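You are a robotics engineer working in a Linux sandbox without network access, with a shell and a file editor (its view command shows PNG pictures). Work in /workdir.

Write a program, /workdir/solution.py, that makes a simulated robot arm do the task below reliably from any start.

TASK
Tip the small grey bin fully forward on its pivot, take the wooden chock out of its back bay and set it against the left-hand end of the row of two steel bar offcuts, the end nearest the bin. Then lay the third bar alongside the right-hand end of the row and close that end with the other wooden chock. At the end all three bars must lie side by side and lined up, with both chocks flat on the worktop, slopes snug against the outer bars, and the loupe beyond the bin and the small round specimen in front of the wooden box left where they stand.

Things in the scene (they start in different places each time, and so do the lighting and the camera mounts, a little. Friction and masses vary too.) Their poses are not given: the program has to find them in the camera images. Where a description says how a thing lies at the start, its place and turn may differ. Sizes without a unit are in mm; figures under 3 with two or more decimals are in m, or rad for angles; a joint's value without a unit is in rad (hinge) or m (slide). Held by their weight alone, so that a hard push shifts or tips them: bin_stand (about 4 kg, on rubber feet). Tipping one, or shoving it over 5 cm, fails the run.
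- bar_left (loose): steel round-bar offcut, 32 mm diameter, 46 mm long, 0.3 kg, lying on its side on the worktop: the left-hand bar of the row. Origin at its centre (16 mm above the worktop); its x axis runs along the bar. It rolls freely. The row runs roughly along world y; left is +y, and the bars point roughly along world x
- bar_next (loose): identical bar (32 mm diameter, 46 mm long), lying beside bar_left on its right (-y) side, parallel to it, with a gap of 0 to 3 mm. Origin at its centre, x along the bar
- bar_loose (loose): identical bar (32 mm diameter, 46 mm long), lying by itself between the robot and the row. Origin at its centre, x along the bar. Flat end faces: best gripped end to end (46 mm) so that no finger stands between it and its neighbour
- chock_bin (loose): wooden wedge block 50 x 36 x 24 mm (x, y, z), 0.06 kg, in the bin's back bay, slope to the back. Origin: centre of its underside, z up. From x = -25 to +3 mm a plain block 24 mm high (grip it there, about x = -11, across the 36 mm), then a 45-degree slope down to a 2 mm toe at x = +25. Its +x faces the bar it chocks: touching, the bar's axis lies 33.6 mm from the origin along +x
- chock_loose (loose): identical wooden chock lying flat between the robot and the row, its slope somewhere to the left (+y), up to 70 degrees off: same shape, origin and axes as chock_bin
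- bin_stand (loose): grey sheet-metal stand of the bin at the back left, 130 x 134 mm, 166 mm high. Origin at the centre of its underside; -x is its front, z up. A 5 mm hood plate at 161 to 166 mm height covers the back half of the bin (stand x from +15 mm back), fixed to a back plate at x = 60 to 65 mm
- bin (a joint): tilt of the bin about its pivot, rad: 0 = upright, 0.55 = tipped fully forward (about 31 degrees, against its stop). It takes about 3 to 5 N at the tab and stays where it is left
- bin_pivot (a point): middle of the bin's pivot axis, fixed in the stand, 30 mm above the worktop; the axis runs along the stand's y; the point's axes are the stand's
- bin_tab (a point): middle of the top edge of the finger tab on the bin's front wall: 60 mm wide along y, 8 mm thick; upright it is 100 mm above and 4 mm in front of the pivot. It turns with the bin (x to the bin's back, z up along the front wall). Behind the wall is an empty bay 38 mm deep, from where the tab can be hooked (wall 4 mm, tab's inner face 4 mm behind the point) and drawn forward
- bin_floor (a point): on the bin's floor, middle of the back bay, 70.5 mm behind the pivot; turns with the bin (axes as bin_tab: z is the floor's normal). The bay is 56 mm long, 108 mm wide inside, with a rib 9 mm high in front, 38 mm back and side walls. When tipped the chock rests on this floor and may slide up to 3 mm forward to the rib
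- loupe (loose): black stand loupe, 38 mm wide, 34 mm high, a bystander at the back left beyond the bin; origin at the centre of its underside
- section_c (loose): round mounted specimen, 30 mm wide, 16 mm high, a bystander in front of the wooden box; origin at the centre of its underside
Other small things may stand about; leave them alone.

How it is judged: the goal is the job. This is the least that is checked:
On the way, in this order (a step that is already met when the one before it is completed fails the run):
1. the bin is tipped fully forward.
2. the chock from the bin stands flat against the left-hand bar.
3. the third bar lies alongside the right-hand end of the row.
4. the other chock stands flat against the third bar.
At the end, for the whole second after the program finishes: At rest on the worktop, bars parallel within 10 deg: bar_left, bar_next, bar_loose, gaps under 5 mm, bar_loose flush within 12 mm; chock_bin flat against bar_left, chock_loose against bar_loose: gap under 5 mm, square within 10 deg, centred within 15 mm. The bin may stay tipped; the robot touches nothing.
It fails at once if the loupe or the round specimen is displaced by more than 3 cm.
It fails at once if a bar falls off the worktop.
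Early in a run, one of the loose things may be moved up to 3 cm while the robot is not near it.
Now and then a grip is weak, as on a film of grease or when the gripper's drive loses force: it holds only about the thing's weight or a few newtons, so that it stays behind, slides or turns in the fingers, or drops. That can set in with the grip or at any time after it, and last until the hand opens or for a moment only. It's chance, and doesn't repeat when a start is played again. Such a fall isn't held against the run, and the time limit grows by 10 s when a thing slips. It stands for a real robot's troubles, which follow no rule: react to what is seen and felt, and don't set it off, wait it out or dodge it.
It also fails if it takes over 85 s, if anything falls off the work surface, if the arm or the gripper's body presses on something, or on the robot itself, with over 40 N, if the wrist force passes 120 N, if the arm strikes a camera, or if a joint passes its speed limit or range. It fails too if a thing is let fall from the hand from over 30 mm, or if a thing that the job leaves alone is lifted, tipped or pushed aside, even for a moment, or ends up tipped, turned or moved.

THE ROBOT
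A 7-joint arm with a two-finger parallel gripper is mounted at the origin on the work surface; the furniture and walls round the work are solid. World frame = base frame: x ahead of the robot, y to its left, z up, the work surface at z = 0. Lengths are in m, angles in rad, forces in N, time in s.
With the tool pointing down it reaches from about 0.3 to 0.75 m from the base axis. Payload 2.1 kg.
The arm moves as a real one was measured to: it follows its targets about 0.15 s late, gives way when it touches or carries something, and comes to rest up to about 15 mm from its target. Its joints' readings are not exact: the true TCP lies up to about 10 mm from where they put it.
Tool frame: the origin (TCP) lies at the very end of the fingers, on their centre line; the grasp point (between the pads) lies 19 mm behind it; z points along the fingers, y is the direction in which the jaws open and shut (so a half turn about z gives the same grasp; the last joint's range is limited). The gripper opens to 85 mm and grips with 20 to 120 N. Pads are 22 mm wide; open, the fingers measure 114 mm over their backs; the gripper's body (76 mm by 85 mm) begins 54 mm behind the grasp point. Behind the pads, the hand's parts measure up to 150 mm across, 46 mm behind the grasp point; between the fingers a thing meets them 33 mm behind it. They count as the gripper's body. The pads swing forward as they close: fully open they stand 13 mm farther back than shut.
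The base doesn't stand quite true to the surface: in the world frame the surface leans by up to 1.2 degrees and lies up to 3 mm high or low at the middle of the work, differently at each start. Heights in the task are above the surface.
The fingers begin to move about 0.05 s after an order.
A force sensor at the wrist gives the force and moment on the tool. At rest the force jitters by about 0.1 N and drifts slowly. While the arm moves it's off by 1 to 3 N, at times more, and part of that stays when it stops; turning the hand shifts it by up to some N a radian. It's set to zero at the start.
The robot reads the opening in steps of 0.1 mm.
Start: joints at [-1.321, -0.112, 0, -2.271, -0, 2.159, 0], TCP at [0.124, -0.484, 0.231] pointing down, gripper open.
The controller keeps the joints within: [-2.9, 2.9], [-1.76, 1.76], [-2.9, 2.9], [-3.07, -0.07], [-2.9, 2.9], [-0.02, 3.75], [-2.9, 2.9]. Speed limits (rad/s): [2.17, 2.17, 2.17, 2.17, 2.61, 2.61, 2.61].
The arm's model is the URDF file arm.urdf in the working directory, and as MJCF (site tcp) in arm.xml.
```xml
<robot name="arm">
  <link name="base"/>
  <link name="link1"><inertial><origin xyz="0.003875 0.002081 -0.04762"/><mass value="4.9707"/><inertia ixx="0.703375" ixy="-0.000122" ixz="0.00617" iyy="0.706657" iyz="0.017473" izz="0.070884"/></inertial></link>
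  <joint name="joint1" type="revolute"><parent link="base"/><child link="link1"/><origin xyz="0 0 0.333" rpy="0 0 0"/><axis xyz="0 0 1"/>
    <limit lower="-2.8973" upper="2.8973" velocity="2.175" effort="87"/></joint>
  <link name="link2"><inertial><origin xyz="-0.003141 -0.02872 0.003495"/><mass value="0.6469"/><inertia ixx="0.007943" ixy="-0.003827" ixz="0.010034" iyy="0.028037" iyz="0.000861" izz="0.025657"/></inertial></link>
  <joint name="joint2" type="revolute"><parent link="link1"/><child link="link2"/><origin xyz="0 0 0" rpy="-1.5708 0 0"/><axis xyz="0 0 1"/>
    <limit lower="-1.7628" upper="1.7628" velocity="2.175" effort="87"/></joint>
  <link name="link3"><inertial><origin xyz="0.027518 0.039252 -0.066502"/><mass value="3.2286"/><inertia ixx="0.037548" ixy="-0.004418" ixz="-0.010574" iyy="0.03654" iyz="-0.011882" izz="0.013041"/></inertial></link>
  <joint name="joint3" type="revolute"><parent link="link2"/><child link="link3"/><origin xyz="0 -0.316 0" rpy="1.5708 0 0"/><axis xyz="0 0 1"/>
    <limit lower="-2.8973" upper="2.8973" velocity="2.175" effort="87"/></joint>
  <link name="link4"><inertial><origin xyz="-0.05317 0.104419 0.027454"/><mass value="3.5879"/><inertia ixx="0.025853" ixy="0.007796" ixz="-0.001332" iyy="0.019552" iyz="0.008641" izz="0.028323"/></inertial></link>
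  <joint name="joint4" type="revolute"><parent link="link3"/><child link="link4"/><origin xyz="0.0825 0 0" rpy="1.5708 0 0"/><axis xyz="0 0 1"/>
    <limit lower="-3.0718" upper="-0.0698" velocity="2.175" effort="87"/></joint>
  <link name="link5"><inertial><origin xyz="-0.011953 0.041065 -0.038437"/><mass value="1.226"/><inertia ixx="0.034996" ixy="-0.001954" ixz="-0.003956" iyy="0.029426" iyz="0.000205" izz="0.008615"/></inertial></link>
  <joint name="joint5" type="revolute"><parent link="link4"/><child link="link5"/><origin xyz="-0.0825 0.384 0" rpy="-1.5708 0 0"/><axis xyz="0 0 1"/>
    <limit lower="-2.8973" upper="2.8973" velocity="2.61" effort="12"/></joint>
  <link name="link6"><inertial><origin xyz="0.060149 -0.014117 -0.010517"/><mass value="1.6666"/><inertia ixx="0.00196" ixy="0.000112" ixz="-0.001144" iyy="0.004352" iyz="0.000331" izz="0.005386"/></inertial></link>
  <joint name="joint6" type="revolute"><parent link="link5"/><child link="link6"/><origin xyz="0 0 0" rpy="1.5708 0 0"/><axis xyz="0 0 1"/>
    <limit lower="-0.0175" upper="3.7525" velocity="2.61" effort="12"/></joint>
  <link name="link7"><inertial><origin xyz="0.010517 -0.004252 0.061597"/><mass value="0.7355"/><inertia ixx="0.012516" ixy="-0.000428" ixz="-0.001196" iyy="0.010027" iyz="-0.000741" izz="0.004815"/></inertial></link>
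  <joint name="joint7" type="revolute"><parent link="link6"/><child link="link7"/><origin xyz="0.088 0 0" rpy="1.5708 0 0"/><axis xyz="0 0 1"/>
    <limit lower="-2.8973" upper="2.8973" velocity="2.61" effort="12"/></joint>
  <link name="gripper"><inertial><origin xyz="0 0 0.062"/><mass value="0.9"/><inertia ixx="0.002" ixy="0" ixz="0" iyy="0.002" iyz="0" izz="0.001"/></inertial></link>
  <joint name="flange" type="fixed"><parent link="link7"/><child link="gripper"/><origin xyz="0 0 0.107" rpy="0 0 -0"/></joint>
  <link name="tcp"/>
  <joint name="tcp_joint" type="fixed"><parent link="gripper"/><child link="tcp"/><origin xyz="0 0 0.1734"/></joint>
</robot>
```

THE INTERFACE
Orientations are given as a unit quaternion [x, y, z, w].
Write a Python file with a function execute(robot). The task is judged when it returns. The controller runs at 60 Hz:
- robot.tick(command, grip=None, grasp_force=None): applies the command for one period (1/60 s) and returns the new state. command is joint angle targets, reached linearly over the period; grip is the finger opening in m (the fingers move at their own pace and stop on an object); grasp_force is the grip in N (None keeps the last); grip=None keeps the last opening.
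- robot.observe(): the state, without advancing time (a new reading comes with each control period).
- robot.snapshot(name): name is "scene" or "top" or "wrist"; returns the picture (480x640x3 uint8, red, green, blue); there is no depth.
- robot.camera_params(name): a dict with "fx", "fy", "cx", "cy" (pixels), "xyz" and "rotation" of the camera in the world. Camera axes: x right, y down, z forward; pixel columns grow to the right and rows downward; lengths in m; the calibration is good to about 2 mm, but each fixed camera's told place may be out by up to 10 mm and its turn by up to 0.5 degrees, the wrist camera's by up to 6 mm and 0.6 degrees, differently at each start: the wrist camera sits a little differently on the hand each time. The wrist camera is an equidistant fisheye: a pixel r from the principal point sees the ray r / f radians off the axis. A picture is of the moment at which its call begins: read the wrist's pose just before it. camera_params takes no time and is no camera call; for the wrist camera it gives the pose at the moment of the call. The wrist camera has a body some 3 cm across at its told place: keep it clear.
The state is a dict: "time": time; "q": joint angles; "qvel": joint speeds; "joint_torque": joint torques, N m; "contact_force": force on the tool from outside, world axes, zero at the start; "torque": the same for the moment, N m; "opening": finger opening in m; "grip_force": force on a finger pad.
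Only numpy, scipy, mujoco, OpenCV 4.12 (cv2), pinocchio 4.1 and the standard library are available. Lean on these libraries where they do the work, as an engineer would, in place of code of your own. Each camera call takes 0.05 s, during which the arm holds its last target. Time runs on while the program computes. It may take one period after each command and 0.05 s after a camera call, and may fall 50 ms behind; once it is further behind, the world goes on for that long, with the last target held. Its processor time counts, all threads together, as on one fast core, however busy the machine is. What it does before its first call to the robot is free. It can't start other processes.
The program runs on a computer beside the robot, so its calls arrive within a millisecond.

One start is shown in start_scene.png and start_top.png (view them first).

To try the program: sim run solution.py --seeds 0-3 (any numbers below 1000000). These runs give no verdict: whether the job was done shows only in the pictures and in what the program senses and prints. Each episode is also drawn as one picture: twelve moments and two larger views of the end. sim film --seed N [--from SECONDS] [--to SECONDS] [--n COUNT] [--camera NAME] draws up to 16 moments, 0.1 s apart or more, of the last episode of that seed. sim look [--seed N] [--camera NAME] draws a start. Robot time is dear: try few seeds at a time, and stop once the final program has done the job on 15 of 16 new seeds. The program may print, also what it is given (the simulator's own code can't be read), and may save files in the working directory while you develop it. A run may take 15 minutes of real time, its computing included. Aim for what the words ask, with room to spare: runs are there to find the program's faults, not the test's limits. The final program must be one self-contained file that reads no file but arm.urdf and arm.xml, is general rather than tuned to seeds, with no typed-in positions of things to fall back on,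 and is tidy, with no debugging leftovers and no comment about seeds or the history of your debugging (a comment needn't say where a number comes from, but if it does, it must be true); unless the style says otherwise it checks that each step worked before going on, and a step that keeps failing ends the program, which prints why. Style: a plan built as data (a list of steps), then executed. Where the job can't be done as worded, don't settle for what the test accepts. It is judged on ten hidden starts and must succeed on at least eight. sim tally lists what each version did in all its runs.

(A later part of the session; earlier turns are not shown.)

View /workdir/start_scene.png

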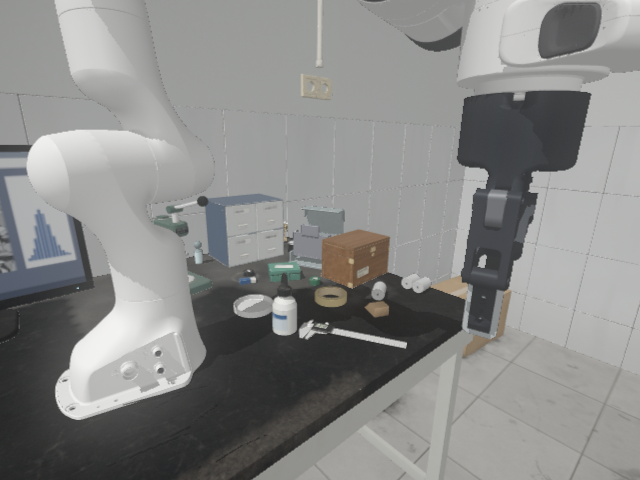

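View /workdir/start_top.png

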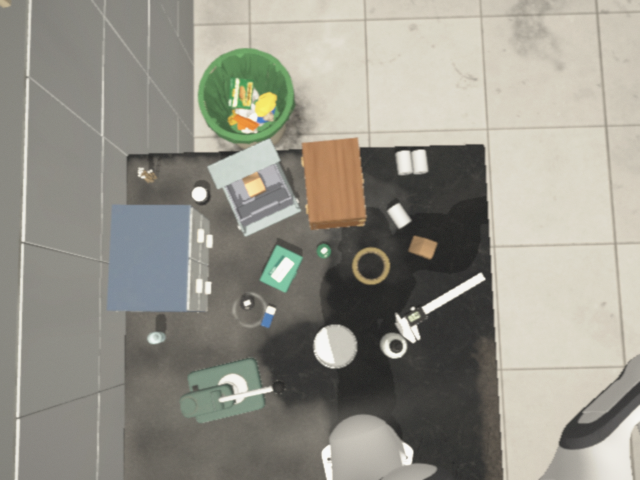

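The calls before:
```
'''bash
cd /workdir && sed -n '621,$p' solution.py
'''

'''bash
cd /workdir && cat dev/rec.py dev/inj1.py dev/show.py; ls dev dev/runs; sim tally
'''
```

```text

    def unload(self):
        """Stops carrying a weight without a jolt: the servo's bias takes over its torque."""
        self.forward(self.state["q"])
        self.bias = self.bias + self.load * self.jacobian(self.data.xpos[-1])[2]
        self.load, self.held_width = 0.0, None

    def move(self, *poses, pace=1.0, limit=15.0):
        self.follow(self.plan(poses, pace), limit)

    def follow(self, path, limit=15.0):
        """Follows joint targets; brakes and gives up on a force over `limit` or a dropped load."""
        before = self.force
        for index, q in enumerate(path):
            self.tick(q)
            bumped = norm(self.force - before) > limit
            if bumped or self.dropped:
                course = index + np.cumsum(np.linspace(1, 0, 8 if bumped else 14))
                if bumped:
                    course = np.r_[course, course[-1] - 10 * (1 - np.cos(np.linspace(0, np.pi, 45)))]
                for at in course:
                    self.tick(np.array([np.interp(at, np.arange(len(path)), joint) for joint in path.T]))
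                raise Trouble("the hand met an obstacle" if bumped else "the load slipped out of the fingers")

    def creep(self, step):
        self.tick(self.inverse(shift(*step) @ self.aim, self.targets[-1], 0.02))

    def touch(self, direction, distance, speed, force, before):
        """Moves along `direction` until resisted by `force` more than the reading `before`; tells if it was."""
        bias = self.bias
        for count in range(round(distance / speed * RATE) + 8):
            self.creep(direction * speed / RATE * min(1, (count + 1) / 6))
            if self.dropped:
                raise Trouble("the load slipped out of the fingers")
            if (before - self.force) @ direction > force:
                break
        else:
            return False
        self.bias = bias
        overrun = (self.aim - self.hand)[:3, 3] @ direction
        for _ in range(8):
            self.creep(-direction * overrun / 8)
        return True

    def grip(self, opening):
        """Orders an opening and waits for the fingers to stop."""
        self.opening = opening
        readings = deque(maxlen=5)
        for count in range(RATE):
            self.tick()
            readings.append(self.state["opening"])
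            if count > 8 and np.ptp(readings) < 0.25 * MM:
                break
        return readings[-1]


# ------------------------------------------------------------------ knowing where things are

class Scene:
    """The things and their poses, kept up to date from the cameras."""

    SURE, FAIR = 0.8, 0.6   # shares of an outline that match the picture

    def __init__(self, robot, arm):
        self.robot, self.arm = robot, arm
        self.wrist_fix = np.eye(4)  # from the wrist camera's told pose to its true one, in the hand's frame
        self.box = Thing("the wooden box", BOX, np.eye(4), "wood", 4 * MM)
        self.stand = Thing("the bin's stand", STAND, np.eye(4), "sheet", 5 * MM)
        self.bin = Thing("the bin", BIN, PIVOT, "sheet")
        self.loose = {name: Thing(name, BAR, np.eye(4), "steel") for name in ("bar_left", "bar_next", "bar_loose")}
        self.loose |= {name: Thing(name, CHOCK, np.eye(4), "wood") for name in ("chock_bin", "chock_loose")}
        self.pair = [self["bar_left"], self["bar_next"]]
        self.things = [self.box, self.stand, self.bin, *self.loose.values()]
        self.ground = Thing("the worktop", None, np.eye(4))
        self.worktop = None     # its outline, in mm, as the top camera places it
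        self.top_box = None     # where the top camera places the box
        self.clutter = []       # the other things on the worktop
        self.lost = set()

    def __getitem__(self, name):
        return self.loose[name]

    def lying(self, T, shape, support=None):
        """T laid on the face nearest to its underside, on the worktop or on a given surface."""
        support = self.ground.T if support is None else support
        local = inv(support) @ T
        normal = upright(local)[:3, 2]
        local = turned(local, normal * np.sign(normal[2]), UP, apply(local, shape.middle))
        return support @ shift(z=-apply(local, shape.corners)[:, 2].min()) @ local

    def inside_worktop(self, point):
        """How far the point is inside the worktop's edge."""
        seen_from_top = (point - self.box.T[:3, 3] + self.top_box)[:2] / MM
        return cv2.pointPolygonTest(self.worktop, tuple(seen_from_top), True) * MM

    def view(self, camera):
        self.arm.state = self.robot.observe()
        params = self.robot.camera_params(camera)
        image = self.robot.snapshot(camera)
        T = shift(*params["xyz"])
        T[:3, :3] = Rotation.from_quat(params["rotation"]).as_matrix()
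        if camera == "top":
            return View(image, params, T, False)
        hand = self.arm.hand
        mask = Thing("the hand", hand_mask(2 * round(self.arm.state["opening"] / MM / 2)), hand)
        return View(image, params, about(hand, self.wrist_fix) @ T, True, mask)

    def look(self):
        self.arm.settle()
        return self.view("wrist")

    def calibrate_on_pads(self):
        """Finds where the camera really sits on the hand, from the open pads against the floor."""
        view = self.view("wrist")
        hand, opening, view.mask = view.mask.T, self.arm.state["opening"], None
        pads = Thing("pads", Shape(pad_solids(opening, tip=9.7), 1), hand, "black")
        links = Thing("links", Shape(link_solids(opening), 200), hand, "black")
        search(view, [pads], [links], [hand], block(*[span(8 * MM, 1.3 * MM)] * 3), 2.0)
        links.T = pads.T
        freedom = [pads, links], pads.T, (5 * MM, 5 * MM, 5 * MM, 0, 0, 0.008)
        if fit(view, [pads], [freedom], [links])[pads] < 0.4:
            raise Trouble("the finger pads were not found in the wrist picture")
        self.wrist_fix = inv(pads.T) @ hand

    def best_of(self, view, things, candidates, size, others=()):
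        """Puts the things at the best of several lists of poses in the top picture."""
        results = [(search(view, things, others, poses, square(size, 2 * MM), 1.2), [t.T for t in things])
                   for poses in candidates]
        score, best = max(results, key=lambda result: result[0], default=(0, None))
        if score < 0.25:
            raise Trouble(f"{things[0].name} was not found in the top picture")
        for thing, T in zip(things, best):
            thing.T = T

    def find_all(self):
        """Finds everything in the top picture, to a few centimetres."""
        def rightwards(T):
            return pose(T[:3, 3], -(-yaw_of(T) % np.pi))

        view = self.view("top")
        wooden, raised = view.wooden(), view.raised()
        self.best_of(view, [self.box], [turns(T, 0.04, 0.02) for T in view.patches(wooden, 0.1, 12000, 30000)],
                     10 * MM)
        divide = self.box.T[1, 3]   # the bin is to its left, the rest to its right
        self.bin.T = self.stand.T @ PIVOT
        self.best_of(view, [self.stand, self.bin],
                     [turns(pose(T[:3, 3], np.arctan2(T[1, 3], T[0, 3])) @ shift(-20 * MM), 0.5, 0.06)
                      for T in view.patches(wooden, 0.05, 400, 2600) if T[1, 3] > divide], 18 * MM)
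        self["chock_bin"].T = self.bin.T @ BAY
        self.best_of(view, [self["chock_loose"]],
                     [turns(rightwards(T) @ HALF_TURN, 0.2, 0.1)
                      for T in view.patches(wooden, 0.012, 900, 2900) if T[1, 3] < divide], 6 * MM)
        steel = [T for T in view.patches((raised > 40) & view.colourless(), 0.016, 400, 4500) if T[1, 3] < divide]
        self.pair[1].T = self.pair[0].T @ shift(BAR_PITCH + 1.5 * MM)
        self.best_of(view, self.pair, [turns(pose(T[:3, 3], -np.pi / 2) @ shift(-BAR_PITCH / 2), 0.3, 0.1)
                                       for T in steel], 20 * MM)
        self.best_of(view, [self["bar_loose"]],
                     [turns(rightwards(T @ pose(yaw=np.pi / 2)), 0.3, 0.1) for T in steel], 10 * MM, self.pair)
        seen = [self.box, *self.pair, self["bar_loose"], self["chock_loose"]]
        fit(view, seen, [sliding(thing) for thing in seen], self.things, (2, 1.5))
        self.top_box = self.box.T[:3, 3].copy()

        dark = cv2.threshold(view.channel["sheet"].astype(np.uint8), 0, 1, cv2.THRESH_BINARY_INV | cv2.THRESH_OTSU)[1]
        dark = cv2.morphologyEx(dark, cv2.MORPH_OPEN, np.ones((5, 5), np.uint8))
        outline = max(cv2.findContours(dark, cv2.RETR_EXTERNAL, cv2.CHAIN_APPROX_NONE)[0], key=cv2.contourArea)
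        edge = view.on_level(outline[:, 0], 0.0)
        edge = np.vstack([edge[norm(edge - self.pair[1].middle, axis=1) < 0.35], self.stand.middle, np.zeros(3)])
        self.worktop = cv2.convexHull((edge[:, :2] / MM).astype(np.float32))
        self.clutter = []
        striking = (raised > 85) | (np.ptp(view.colour, axis=2) > 30)
        for outline in view.outlines(view.without(striking, self.things, 4), 0.015, 300, 15000):
            corners = cv2.approxPolyDP(cv2.convexHull(outline), 1.5, True)[:, 0]
            centre = np.r_[corners.mean(0), 0] * MM
            if len(corners) > 2 and centre[1] < divide + 0.06 and self.inside_worktop(centre) > 0:
                prism = np.array([(x, y, z) for x, y in corners - centre[:2] / MM for z in (0, 28)])
                self.clutter.append(Thing("a bystander", Shape([prism], 8), shift(*centre), margin=1 * MM))

    def register(self, view):
        """Brings what the top camera saw into the wrist camera's frame and finds the worktop's lean."""
        before = self.box.T
        search(view, [self.box], [], turns(before, 0.02, 0.02), square(36 * MM, 2 * MM), 3.0)
        for thing in [*self.things[1:], *self.clutter]:
            thing.T = shift(*(self.box.T - before)[:3, 3]) @ thing.T
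        for group in (self.pair, [self["bar_loose"]], [self["chock_loose"]]):
            search(view, group, [], turns(group[0].T, 0.08, 0.08), square(14 * MM, 2 * MM), 3.0)
        seen = [self.box, *self.pair, self["bar_loose"], self["chock_loose"]]
        whole = [*self.things, *self.clutter, self.ground], self.pair[0].T, (3 * MM, 3 * MM, 6 * MM, 0.012, 0.012, 0)
        if fit(view, seen, [*map(sliding, seen), whole], self.things, (8, 5, 3, 2))[self.box] < 0.4:
            raise Trouble("the wooden box was not found in the wrist picture")

    def locate(self, view, things, size=40 * MM):
        """Measures things that lie on one surface; returns those that are in view but were not found."""
        def refine():
            together = things, upright(things[0].T), (3 * MM, 3 * MM, 2 * MM, 0, 0, 0)
            return fit(view, things, [*map(sliding, things), together], self.things)

        def hunt(group, turn, size, step, blur):
            search(view, group, self.things, turns(group[0].T, turn, 0.1),
                   square(size, step) @ upright(group[0].T)[:3, :3].T, blur)

        plane = upright(things[0].T)
        for thing in things[1:]:
            thing.T = self.lying(thing.T, thing.shape, plane)
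        before = {thing: thing.T for thing in things}
        shown = [thing for thing in things if len(view.edges(thing, self.things)[0]) >= 15]
        agree = refine()
        bars = [thing for thing in shown if thing.shape is BAR]
        hunts = [([thing], 0, 10 * MM, 1 * MM, 2.0) for thing in shown]
        hunts += [(bars, 0.3, size, 2.5 * MM, 3.5)] * (len(bars) > 1)
        hunts += [([thing], 0.7, size, 2.5 * MM, 3.5) for thing in shown]
        for group, *extent in hunts:
            if min(agree[thing] for thing in group) < self.SURE:
                kept = {thing: thing.T for thing in things}
                hunt(group, *extent)
                again = refine()
                if sum(again.values()) > sum(agree.values()) + 0.05:
                    agree = again
                else:
                    for thing, T in kept.items():
                        thing.T = T
        missing = [thing for thing in shown if agree[thing] < self.FAIR]
        for thing in missing:
            thing.T = before[thing]
        return missing

    def require(self, view, things):
        self.lost.update(missing := self.locate(view, things))
        if missing:
            raise Trouble(f"{missing[0].name} is not where it was expected")

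    def glance(self, view, known):
        """Notices whether the other loose things that happen to be in full view have been moved."""
        for thing in self.loose.values():
            if thing not in known and len(view.edges(thing, self.things)[0]) > 0.8 * len(view.edges(thing)[0]) > 30:
                self.locate(view, [thing])

    def locate_bin(self, view, tilts):
        """Measures the stand, and the bin's tilt, which is about one of `tilts`; returns the tilt."""
        group = [self.stand, self.bin]
        self.bin.T = self.stand.T @ PIVOT @ pose(pitch=-tilts[0])
        search(view, group, [], turns(self.stand.T, 0.15, 0.03), square(40 * MM, 2.5 * MM), 2.5)
        search(view, group, [], turns(self.stand.T, 0.02, 0.01), block(*[span(4 * MM, MM)] * 3), 1.2)
        search(view, [self.bin], [], [self.stand.T @ PIVOT @ pose(pitch=-tilt) for tilt in tilts], np.zeros((1, 3)), 1.5)
        whole = group, self.stand.T, (3 * MM, 3 * MM, 3 * MM, 0.006, 0.006, 0.03)
        hinge = [self.bin], self.bin.T, (0, 0, 0, 0, 0.03, 0)
        if fit(view, group, [hinge, whole], self.things, (4, 3, 2))[self.bin] < 0.33:
            raise Trouble("the bin was not found in the wrist picture")
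        return np.arcsin((inv(self.stand.T) @ self.bin.T)[2, 0])

    def locate_held(self, view, thing):
        """Measures a thing between the pads, where it can only slide, or turn about the jaws' axis."""
        hand, before = view.mask.T, thing.T

        def refine():
            centre = shift(*thing.middle - hand[:3, 3]) @ hand
            freedom = [thing], centre, (1.5 * MM, 1 * MM, 1.5 * MM, 0, 0.015 * (thing.shape is CHOCK), 0.005)
            return fit(view, [thing], [freedom], self.things, (5, 3, 2))[thing], thing.T

        first = refine()
        if first[0] > self.SURE:
            return
        angles = span(1.5, 0.08) if thing.shape is CHOCK else [0]
        shifts = block(span(14 * MM, MM), [0], span(16 * MM, MM)) @ hand[:3, :3].T
        search(view, [thing], [], [about(hand @ shift(z=10 * MM), pose(pitch=a)) @ before for a in angles], shifts, 2.0)
        second = refine()
        agree, thing.T = second if second[0] > first[0] + 0.12 else first
        if agree < self.FAIR:
            thing.T = before
            raise Trouble(f"{thing.name} cannot be made out between the fingers")

    def find_fallen(self, view, thing):
        """Searches a wrist picture for a thing that may lie anywhere, anyhow; tells whether it is there."""
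        candidates = []     # (look, poses, shifts)
        if thing.shape is BAR:
            centre = view.on_level(view.centre[None], 0.0)[0]
            candidates = [("steel", turns(self.lying(pose(centre + tile, -np.pi / 2), BAR), 1.5, 0.2),
< truncated lines 277-522 >
..., :3])
            rest = RESTS[0] if up[0] > 0 else RESTS[1]
            print(f"{chock.name} has tumbled and is rolled over")
            self.pick(chock, rolling_grasps(up, rest[2, :3].round()))
            self.park(rest)

    def recover(self):
        """After trouble: empties the hand safely and finds out where things have got to."""
        arm, scene, thing = self.arm, self.scene, self.held
        arm.settle(0, 0.3)
        if thing and arm.dropped:
            scene.lost.add(thing)
            thing.T = arm.hand @ self.hold
            arm.load, arm.held_width, self.held = 0.0, None, None
        elif thing:
            tilt = coordinates(self.hold)[4] if abs(self.hold[1, 1]) > 0.9 and self.hold[2, 2] > 0 else np.inf
            level = self.hold @ shift(*-self.hold[:3, :3].T @ self.hold[:3, 3])
            self.park(np.eye(4) if abs(tilt) < 0.6 else level, 14 * MM)
        elif arm.state["opening"] > 10 * MM:
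            arm.grip(min(arm.state["opening"] + PLAY * (arm.opening == 0), 0.085))
        while scene.lost:
            thing = next(iter(scene.lost))
            x, y, _ = thing.middle
            if way := self.way_out():
                arm.move(*way, pace=0.7)
            thing.T = shift(z=-1) @ thing.T     # out of the way of route planning
            arm.opening = 0.085
            for side, height in ((0.02, 0.13), (0.06, 0.2), (-0.06, 0.2), (0.16, 0.2)):
                height = max(height, 0.2 * (y > scene.box.T[1, 3] - 0.1))
                self.travel(pose((x - 0.03, y - side, height), -np.pi / 2))
                if scene.find_fallen(self.look(), thing):
                    break
            else:
                thing.T = shift(z=1) @ thing.T
                raise Trouble(f"{thing.name} cannot be found")
            scene.lost.remove(thing)
            scene.glance(self.look(), [thing])


# ------------------------------------------------------------------ the steps
# A step does nothing if its work is already done, so that the plan can be taken up again after trouble.

@dataclass(eq=False)
class Overview:
    """Calibrates the wrist camera's place and finds everything with the top camera."""
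    title: str

    def run(self, cell):
        if cell.scene.worktop is None:
            cell.scene.calibrate_on_pads()
            cell.scene.find_all()


@dataclass(eq=False)
class Survey:
    """Measures the things with the wrist camera, and that camera's tilt by looking from two heights."""
    title: str
    done: bool = False

    def run(self, cell):
        if self.done:
            return
        scene = cell.scene
        places = [scene[name].middle for name in ("bar_left", "bar_next", "bar_loose", "chock_loose")]
        x, y, _ = np.mean(places, axis=0)
        cell.arm.move(pose((x, min(y, scene.box.T[1, 3] - 0.15) - 0.04, 0.18), -1.2))
        view = scene.look()
        scene.register(view)
        seen = []
        for height in (160 * MM, 50 * MM):
            cell.inspect(scene.pair, height)
            seen.append((cell.arm.hand[2, 3], np.mean([bar.middle for bar in scene.pair], axis=0)))
        drift = (seen[0][1] - seen[1][1]) / (seen[0][0] - seen[1][0])
        if norm(drift[:2]) > 0.04:
            raise Trouble("the row moved while it was being measured")
        tilt = cell.arm.hand[:3, :3].T @ (-drift[1], drift[0], 0)
        correction = about(shift(z=25 * MM), nudge([0, 0, 0, *tilt]))
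        scene.wrist_fix = correction @ scene.wrist_fix
        view.T = about(view.mask.T, correction) @ view.T
        scene.register(view)
        scene.require(cell.look(), scene.pair)
        self.done = True


@dataclass(eq=False)
class Place:
    """Sets a thing against the last of `row`, closing up the gaps between those as it does."""
    title: str
    name: str
    row: tuple
    side: int       # +1 for the right-hand end, -1 for the left-hand end
    squeeze: float  # how much farther than just touching it is pushed
    allowed: float  # the most that it may then be from its neighbour, along the row

    def spacing(self, scene, a, b):
        return CHOCK_REACH if CHOCK in (scene[a].shape, scene[b].shape) else BAR_PITCH

    def slack(self, scene, names):
        """The sum of the gaps between these things."""
        along = [apply(inv(scene["bar_left"].T), scene[name].T[:3, 3])[0] for name in names]
        return abs(along[-1] - along[0]) - sum(self.spacing(scene, a, b) for a, b in itertools.pairwise(names))

    def goal(self, scene, short=0.0):
        T = scene[self.row[-1]].T @ shift(self.side * (self.spacing(scene, self.name, self.row[-1]) + short))
        return T @ HALF_TURN if scene[self.name].shape is CHOCK and self.side > 0 else T

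    def stations(self, scene):
        """The poses that the thing passes on being set down."""
        short = self.goal(scene, STANDOFF[scene[self.name].shape])
        return [short, short @ shift(z=HOVER / 2), short @ shift(z=HOVER), self.goal(scene)]

    def options(self, scene):
        """The grasps that leave the camera on the hand's left, from where it sees the row."""
        goal = inv(scene["bar_left"].T) @ self.goal(scene)
        return [grasp for grasp in grasps(scene[self.name].shape) if (goal @ grasp)[0, 0] > 0]

    def fault(self, scene):
        """What is wrong with the way the thing lies, if anything."""
        error = inv(self.goal(scene)) @ scene[self.name].T
        gap, offset, turn = abs(error[0, 3]), norm(error[1:3, 3]), abs(yaw_of(error))
        if gap > self.allowed or offset > 7 * MM or turn > np.radians(6) or error[2, 2] < 0.99:
            return (f"{self.name} is {gap / MM:.1f} mm from {self.row[-1]}, {offset / MM:.1f} mm out of line "
                    f"and {np.degrees(turn):.0f} degrees askew")
        slack = self.slack(scene, [*self.row, self.name])
        if self.side > 0 and scene[self.name].shape is CHOCK and slack > self.allowed:
            return f"the row still has {slack / MM:.1f} mm of slack"
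        return None

    def prepare(self, cell):
        """Clears the place and makes sure that the thing can be taken in a way that suits it."""
        scene = cell.scene
        thing, stations = scene[self.name], self.stations(scene)
        hand = hand_shape(2 * round((width_in(thing.shape, np.eye(4)) + PLAY) / MM / 2))
        bodies = [body for T in stations for body in ((thing.shape, T), (hand, T @ self.options(scene)[0]))]
        for name, other in scene.loose.items():
            in_row = name in self.row or (self.side < 0 and other in scene.pair)
            if other is not thing and not in_row and any(other.gap(*body) < 2 * MM for body in bodies):
                cell.put_aside(other, HALF_TURN if name == "chock_loose" else np.eye(4))
        cell.lay_flat(thing)
        if cell.choose_grasp(thing, self.options(scene), stations) is None:
            cell.put_aside(thing, pose(yaw=yaw_of(stations[0]) - yaw_of(scene["bar_left"].T)))

    def run(self, cell):
        arm, scene = cell.arm, cell.scene
        if not self.fault(scene):
            return
        thing, row = scene[self.name], [scene[name] for name in self.row]
        self.prepare(cell)
        cell.pick(thing, self.options(scene), self.stations(scene))
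        if self.side < 0:
            cell.inspect(scene.pair)    # from behind the chock the camera hardly sees the bar
        else:
            cell.travel(cell.hand_for(self.stations(scene)[2]))
            view = cell.look()
            scene.require(view, row[-2:])
            scene.glance(view, [*row, thing])
        if not all(cell.suits(thing, inv(cell.hold), T, spare=-3 * MM) for T in self.stations(scene)):
            raise Trouble(f"there is no room to set {thing.name} down as it is held")
        cell.travel(cell.hand_for(self.stations(scene)[2]))
        cell.set_down(self.stations(scene)[0])
        slack = self.slack(scene, self.row if self.side > 0 else ("bar_left", "bar_next"))
        slack = slack if 0 < slack < 15 * MM else 0.0
        view = cell.look()
        if self.side > 0:
            scene.require(view, row[-2:])
        error = inv(thing.T) @ self.goal(scene, -slack - self.squeeze)
        arm.move(cell.hand_for(thing.T @ pose(error[:3, 3] * (1, 1, 0), yaw_of(error))), pace=0.13, limit=12.0)
        arm.settle(0.6 * MM, 0.6)
        cell.release()
        pushed = thing
        for other in reversed(row):     # expect the others where it has pushed them
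            ahead = -self.side * apply(inv(other.T), pushed.T[:3, 3])[0] + self.spacing(scene, other.name, pushed.name)
            other.T = other.T @ shift(-self.side * max(ahead, 0))
            pushed = other
        cell.inspect(list(dict.fromkeys([*scene.pair, *row, thing])))
        if fault := self.fault(scene):
            raise Trouble(fault)


@dataclass(eq=False)
class MakeRoom:
    """Slides the two bars along the row if a chock would not fit beside the box or on the worktop."""
    title: str
    first_chock: Place

    def distance(self, cell):
        """How far the row has to go to the right; mostly zero."""
        scene, chock = cell.scene, cell.scene["chock_bin"]
        loose = [*scene.loose.values(), *scene.clutter]
        tipped = scene.stand.T @ PIVOT @ pose(pitch=-FULL_TILT) @ BAY
        options = [grasp for grasp in self.first_chock.options(scene)[:7]
                   if cell.suits(chock, grasp, tipped, [scene.bin, *loose], 1.5 * MM)]
        stations = self.first_chock.stations(scene)
        heel = scene["bar_left"].T @ shift(2 * BAR_PITCH + CHOCK_REACH + 25 * MM)
        for distance in [0, *(sign * size * MM for size in range(10, 80, 5) for sign in (1, -1))]:
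            slide = shift(*distance * heel[:3, 0])
            if scene.inside_worktop((slide @ heel)[:3, 3]) > (0 if distance else -8 * MM) and any(
                    all(cell.suits(chock, grasp, slide @ T, loose, 4 * MM if distance else 0) for T in stations)
                    for grasp in reversed(options)):
                return distance
        raise Trouble("no place for the row leaves room for both chocks")

    def run(self, cell):
        arm, scene = cell.arm, cell.scene
        left, right = scene.pair
        if not self.first_chock.fault(scene) or not self.distance(cell):
            return
        if norm(left.middle - right.middle) > BAR_PITCH + 6 * MM:
            raise Trouble("the two bars are too far apart to be slid together")

        def seam():
            """The pads take both bars at once, by their end faces, where they meet."""
            return shift(*(right.middle - left.middle) / 2) @ left.T @ grasps(BAR)[0]

        width = width_in(BAR, np.eye(4))
        arm.opening = width + PLAY
        cell.travel(seam() @ shift(z=HOVER))
        view = cell.look()
        scene.require(view, scene.pair)
        scene.glance(view, scene.pair)
        if not (distance := self.distance(cell)):
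            return
        slides = [shift(*share * distance * left.T[:3, 0]) for share in (0, 0.5, 1)]
        for other in (scene["bar_loose"], scene["chock_loose"]):
            if any(other.gap(hand_shape(round(arm.opening / MM)), slide @ seam()) < 2 * MM for slide in slides):
                cell.put_aside(other, HALF_TURN if other.shape is CHOCK else np.eye(4))
                return self.run(cell)
        print(f"the row is slid {abs(distance) / MM:.0f} mm to the {'right' if distance > 0 else 'left'}")
        cell.close_on(seam(), width, "the two bars")
        arm.move(slides[-1] @ arm.aim, pace=0.3)
        arm.settle(1 * MM)
        arm.grip(width + PLAY)
        for bar in scene.pair:
            bar.T = slides[-1] @ bar.T
        cell.inspect(scene.pair)
        if self.distance(cell):
            raise Trouble("the bars did not come along")


@dataclass(eq=False)
class TipBin:
    """Hooks the shut fingers behind the tab and draws it forward to the stop."""
    title: str
    done: bool = False

    def measure(self, cell, expected):
        scene = cell.scene
        cell.arm.opening = 0.085
        cell.travel(scene.stand.T @ PIVOT @ pose((10 * MM, 0, 170 * MM), pitch=-0.1))
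        view = cell.look()
        tilt = scene.locate_bin(view, [expected, *np.arange(0, FULL_TILT + 0.04, 0.02)])
        scene["chock_bin"].T = scene.bin.T @ BAY
        return view, tilt

    def run(self, cell):
        if self.done:
            return
        arm, scene = cell.arm, cell.scene

        def hook(tilt, behind, height=82 * MM):
            return scene.stand.T @ PIVOT @ pose(pitch=-tilt) @ pose((behind, 0, height), pitch=tilt - 0.1)

        _, tilt = self.measure(cell, np.arcsin((inv(scene.stand.T) @ scene.bin.T)[2, 0]))
        arm.opening = 0.0
        arm.move(hook(tilt, 24 * MM, 125 * MM), hook(tilt, 22 * MM), pace=0.6, limit=8.0)
        arm.settle()
        free = arm.force
        arm.move(hook(tilt, 12 * MM), *(hook(a, 11 * MM) for a in np.linspace(tilt, max(tilt, 0.46), 3)[1:]), pace=0.45)
        tipped = scene.bin.T = scene.stand.T @ PIVOT @ pose(pitch=-FULL_TILT)
        stopped = arm.touch(-tipped[:3, 0], 25 * MM, 0.02, 11.0, free)
        arm.move(hook(FULL_TILT, 30 * MM), hook(FULL_TILT, 35 * MM, 125 * MM), pace=0.7)
        view, tilt = self.measure(cell, FULL_TILT)
        if not stopped or tilt < FULL_TILT - 0.06:
            raise Trouble(f"the bin, tipped by {tilt:.2f} rad, has not come to its stop")
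        chock = scene["chock_bin"]
        chock.T = turned(chock.T, chock.T[:3, 2], tipped[:3, 2], chock.middle)
        scene.require(view, [chock])
        self.done = True


def make_plan():
    first_chock = Place("set the bin's chock against the left-hand bar", "chock_bin",
                        ("bar_left",), -1, 0.3 * MM, 3.0 * MM)
    return [
        Overview("find the things"),
        Survey("measure them closely"),
        MakeRoom("make sure that both chocks will fit", first_chock),
        TipBin("tip the bin"),
        first_chock,
        Place("have the second bar beside the first", "bar_next",
              ("chock_bin", "bar_left"), 1, 0.0, 9.0 * MM),
        Place("lay the third bar alongside", "bar_loose",
              ("chock_bin", "bar_left", "bar_next"), 1, 0.5 * MM, 3.0 * MM),
        Place("close the row with the other chock", "chock_loose",
              ("chock_bin", "bar_left", "bar_next", "bar_loose"), 1, 1.5 * MM, 3.0 * MM),
    ]


def execute(robot):
    cell, plan = Cell(robot), make_plan()
    failures = Counter()
    step = None
    while True:
        try:
            if step:
                cell.recover()
            for step in plan:
                step.run(cell)
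            print(f"Done after {cell.arm.state['time']:.1f} s.")
            return
        except Trouble as trouble:
            failures[step] += 1
            print(f"{cell.arm.state['time']:.1f} s, trying to {step.title}: {trouble}")
            if failures[step] == ATTEMPTS:
                print(f"Stopped: could not {step.title} in {ATTEMPTS} attempts.")
                return
```

```text
import sys,pickle,time,os,traceback
sys.path.insert(0,'/workdir')
import numpy as np, solution as S
LOG=dict(ticks=[],shots=[],fits=[],events=[])
class Rec:
    def __init__(s,r): s.r=r;s.t=0
    def observe(s): return s.r.observe()
    def camera_params(s,n): return s.r.camera_params(n)
    def snapshot(s,n):
        st=s.r.observe();c=s.r.camera_params(n);im=s.r.snapshot(n);LOG['shots'].append((n,st,c,im));return im
    def tick(s,c,g=None,f=None):
        st=s.r.tick(c,g,f);s.t=st['time'];LOG['ticks'].append((c,g,st,CELL[0].arm.targets[-1]));return st
CELL=[];_fit=S.fit;_init=S.Cell.__init__
def init(s,r): _init(s,r);CELL.append(s)
S.Cell.__init__=init
def fit(view,things,fr,others=(),*a,**k):
    r=_fit(view,things,fr,others,*a,**k)
    LOG['fits'].append(dict(shot=view.idx,T=view.T,mask=view.mask and view.mask.T,names=[t.name for t in things],agree=[r[t] for t in things],poses={t.name:t.T for t in [*things,*others]}))
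    return r
S.fit=fit
_view=S.Scene.view
def view(s,c):
    v=_view(s,c);v.idx=len(LOG['shots'])-1;return v
S.Scene.view=view
def wrapm(c,n):
    f=getattr(c,n)
    def g(*a,**k):
        t=CELL[0].arm.state['time']
        try: r=f(*a,**k)
        except S.Trouble as e: LOG['events'].append((t,CELL[0].arm.state['time'],n,'!'+str(e)));raise
        LOG['events'].append((t,CELL[0].arm.state['time'],n,r if isinstance(r,(bool,float)) else ''));return r
    setattr(c,n,g)
for n in ('follow','touch','grip','settle'): wrapm(S.Arm,n)
wrapm(S.Scene,'locate_bin')
def execute(robot):
    try: S.execute(Rec(robot))
    except BaseException: print(traceback.format_exc()[-600:])
    sc=CELL[0].scene;row=sc['bar_left'].T
    print('final',' '.join(f"{n}:({e[0,3]*1e3:.1f},{e[1,3]*1e3:.1f},{np.degrees(S.yaw_of(e)):.0f})" for n,t in sc.loose.items() for e in [np.linalg.inv(row)@t.T]),'tilt',[round(float(e[3]),3) for e in LOG['events'] if e[2]=='locate_bin' and not isinstance(e[3],str)],'rot',np.degrees(S.Rotation.from_matrix(sc.wrist_fix[:3,:3]).as_rotvec()).round(1),'fix',(sc.wrist_fix[:3,3]*1e3).round(1))
    name=f'/workdir/dev/runs/{int(time.time()*1000)%10**8}.pkl';print(name)
    pickle.dump(LOG,open(name,'wb'))
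# test harness only: jerks the fingers open once to imitate a drop
import sys;sys.path.insert(0,'/workdir/dev')
import rec,numpy as np
done={}
_t=rec.Rec.tick
def tick(s,c,g=None,f=None):
    cell=rec.CELL[0];h=cell.held
    if h and done.get(h.name,0)<7:
        p=cell.arm.hand[:3,3]
        go={'chock_bin':abs(p[1]-cell.scene.box.T[1,3])<.03,'bar_loose':p[2]>.035 and p[0]>.5}.get(h.name,False)
        if go or h.name in done: done[h.name]=done.get(h.name,0)+1;g=.07
    return _t(s,c,g,f)
rec.Rec.tick=tick
execute=rec.execute
import sys,pickle,glob,os;sys.path.insert(0,'/workdir')
from solution import *
np.set_printoptions(precision=1,suppress=True,linewidth=200)
def load(k): return pickle.load(open(f'/workdir/dev/runs/{k}.pkl','rb'))
def shape(n): return BAR if n.startswith('bar') else CHOCK if n.startswith('chock') else {'the wooden box':BOX,"the bin's stand":STAND,'the bin':BIN}.get(n)
def mkview(L,f):
    n,st,c,im=L['shots'][f['shot']]
    return View(im,c,f['T'],n=='wrist',None if f['mask'] is None else Thing('hand',hand_mask(2*round(st['opening']*500)),f['mask']))
def overlay(L,sel=None,Z=1):
    ims=[]
    for i,(n,st,c,im) in enumerate(L['shots']):
        if (sel and i not in sel) or (not sel and i<2): continue
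        out=cv2.resize((255*(im[...,::-1]/255)**.75).astype(np.uint8),None,fx=Z,fy=Z,interpolation=cv2.INTER_CUBIC);fs=[f for f in L['fits'] if f['shot']==i];txt={}
        if fs:
            f=fs[-1];v=mkview(L,f);P={}
            for g in fs: P.update(g['poses']);txt.update(zip(g['names'],g['agree']))
            th=[Thing(k,shape(k),T,'steel' if shape(k) is BAR else 'sheet' if 'the bin' in k else 'wood') for k,T in P.items() if shape(k)]
            for t in th:
                if t.name in txt:
                    for p in v.edges(t,th)[1]: cv2.circle(out,tuple(((p+.5)*Z-.5).round().astype(int)),1 if Z>1 else 0,(0,0,255),-1)
        cv2.putText(out,f"#{i} {st['time']:.1f} "+' '.join(f'{k[-7:]}:{a:.2f}' for k,a in txt.items()),(3,470*Z),0,.45,(0,255,255),1);ims.append(out)
    w=max(1,int(3//Z));ims+=[ims[0]*0]*(-len(ims)%w)
    cv2.imwrite('/workdir/dev/a.png',np.vstack([np.hstack(ims[i:i+w]) for i in range(0,len(ims),w)]))
def trace(L,a,b,step=3):
    class R:
        def observe(s): return L['ticks'][0][2]
    A=Arm(R())
    for c,g,st,goal in [k for k in L['ticks'] if a<=k[2]['time']<=b][::step]:
        H=A.forward(st['q']);print(f"{st['time']:.2f}",H[:3,3]*1e3,'err',(A.forward(goal)-H)[:3,3]*1e3,'F',st['contact_force'],f"op {st['opening']*1e3:.1f} gf {st['grip_force']:.1f}")
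def events(L):
    T=np.array([k[2]['time'] for k in L['ticks']]);F=np.array([k[2]['contact_force'] for k in L['ticks']])
    for a,b,n,r in L['events']:
        i=min(np.searchsorted(T,a),len(T)-1);j=min(np.searchsorted(T,b),len(T)-1);print(f'{a:.2f}-{b:.2f} {n} {r} F',F[j],f"max dF {norm(F[i:j+1]-F[i],axis=1).max():.1f} gf {L['ticks'][j][2]['grip_force']:.0f}")
def fits(L):
  for f in L['fits']:
    print(f['shot'],*[f"{n[-8:]} {f['poses'][n][:3,3]*1e3} {np.degrees(Rotation.from_matrix(f['poses'][n][:3,:3]).as_euler('ZYX'))} {a:.2f}|" for n,a in zip(f['names'],f['agree'])])
if __name__=='__main__':
    L=load(sys.argv[1])
    if sys.argv[2]=='e': events(L)
    if sys.argv[2]=='o': overlay(L,[int(k) for k in sys.argv[4:]],float(sys.argv[3]) if '.' in sys.argv[3] else int(sys.argv[3]))
    if sys.argv[2]=='t': trace(L,*map(float,sys.argv[3:5]),*map(int,sys.argv[5:]))
    if sys.argv[2]=='f': fits(L)
dev:
a.png
a.py
b.png
fake.py
he.pkl
head.py
ident.py
ident2.py
inj1.py
looks
p0.pkl
p0.py
p1.py
p1_61172.pkl
rec.py
runs
servo.py
servo2.py
show.py
t1.py
t2.py
t3.py
t4.py
t5.py
t6.py
t7.py
t8.py
t9.py
tail.py
v1.py
vis.py

dev/runs:
18114539.pkl
19094670.pkl
19161031.pkl
19940911.pkl
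19942978.pkl
20046176.pkl
20353598.pkl
version 1, dev/p0.py: 2 runs, on seeds 0-1; peak wrist force 0 N, highest fall 0 mm, largest shift of a thing to be left alone 0 mm
version 2, dev/p1.py: 1 runs, on seeds 1; peak wrist force 1 N, highest fall 0 mm, largest shift of a thing to be left alone 0 mm
version 3, dev/rec.py: 1 runs, on seeds 1; peak wrist force 11 N, highest fall 0 mm, largest shift of a thing to be left alone 0 mm
version 4, dev/rec.py: 3 runs, on seeds 2-4; peak wrist force 24 N, highest fall 0 mm, largest shift of a thing to be left alone 0 mm
version 5, dev/rec.py: 3 runs, on seeds 3,10,45; peak wrist force 13 N, highest fall 0 mm, largest shift of a thing to be left alone 0 mm
version 6, dev/inj1.py: 1 runs, on seeds 5; peak wrist force 12 N, highest fall 14 mm, largest shift of a thing to be left alone 0 mm
The program as it stands hasn't run.
```

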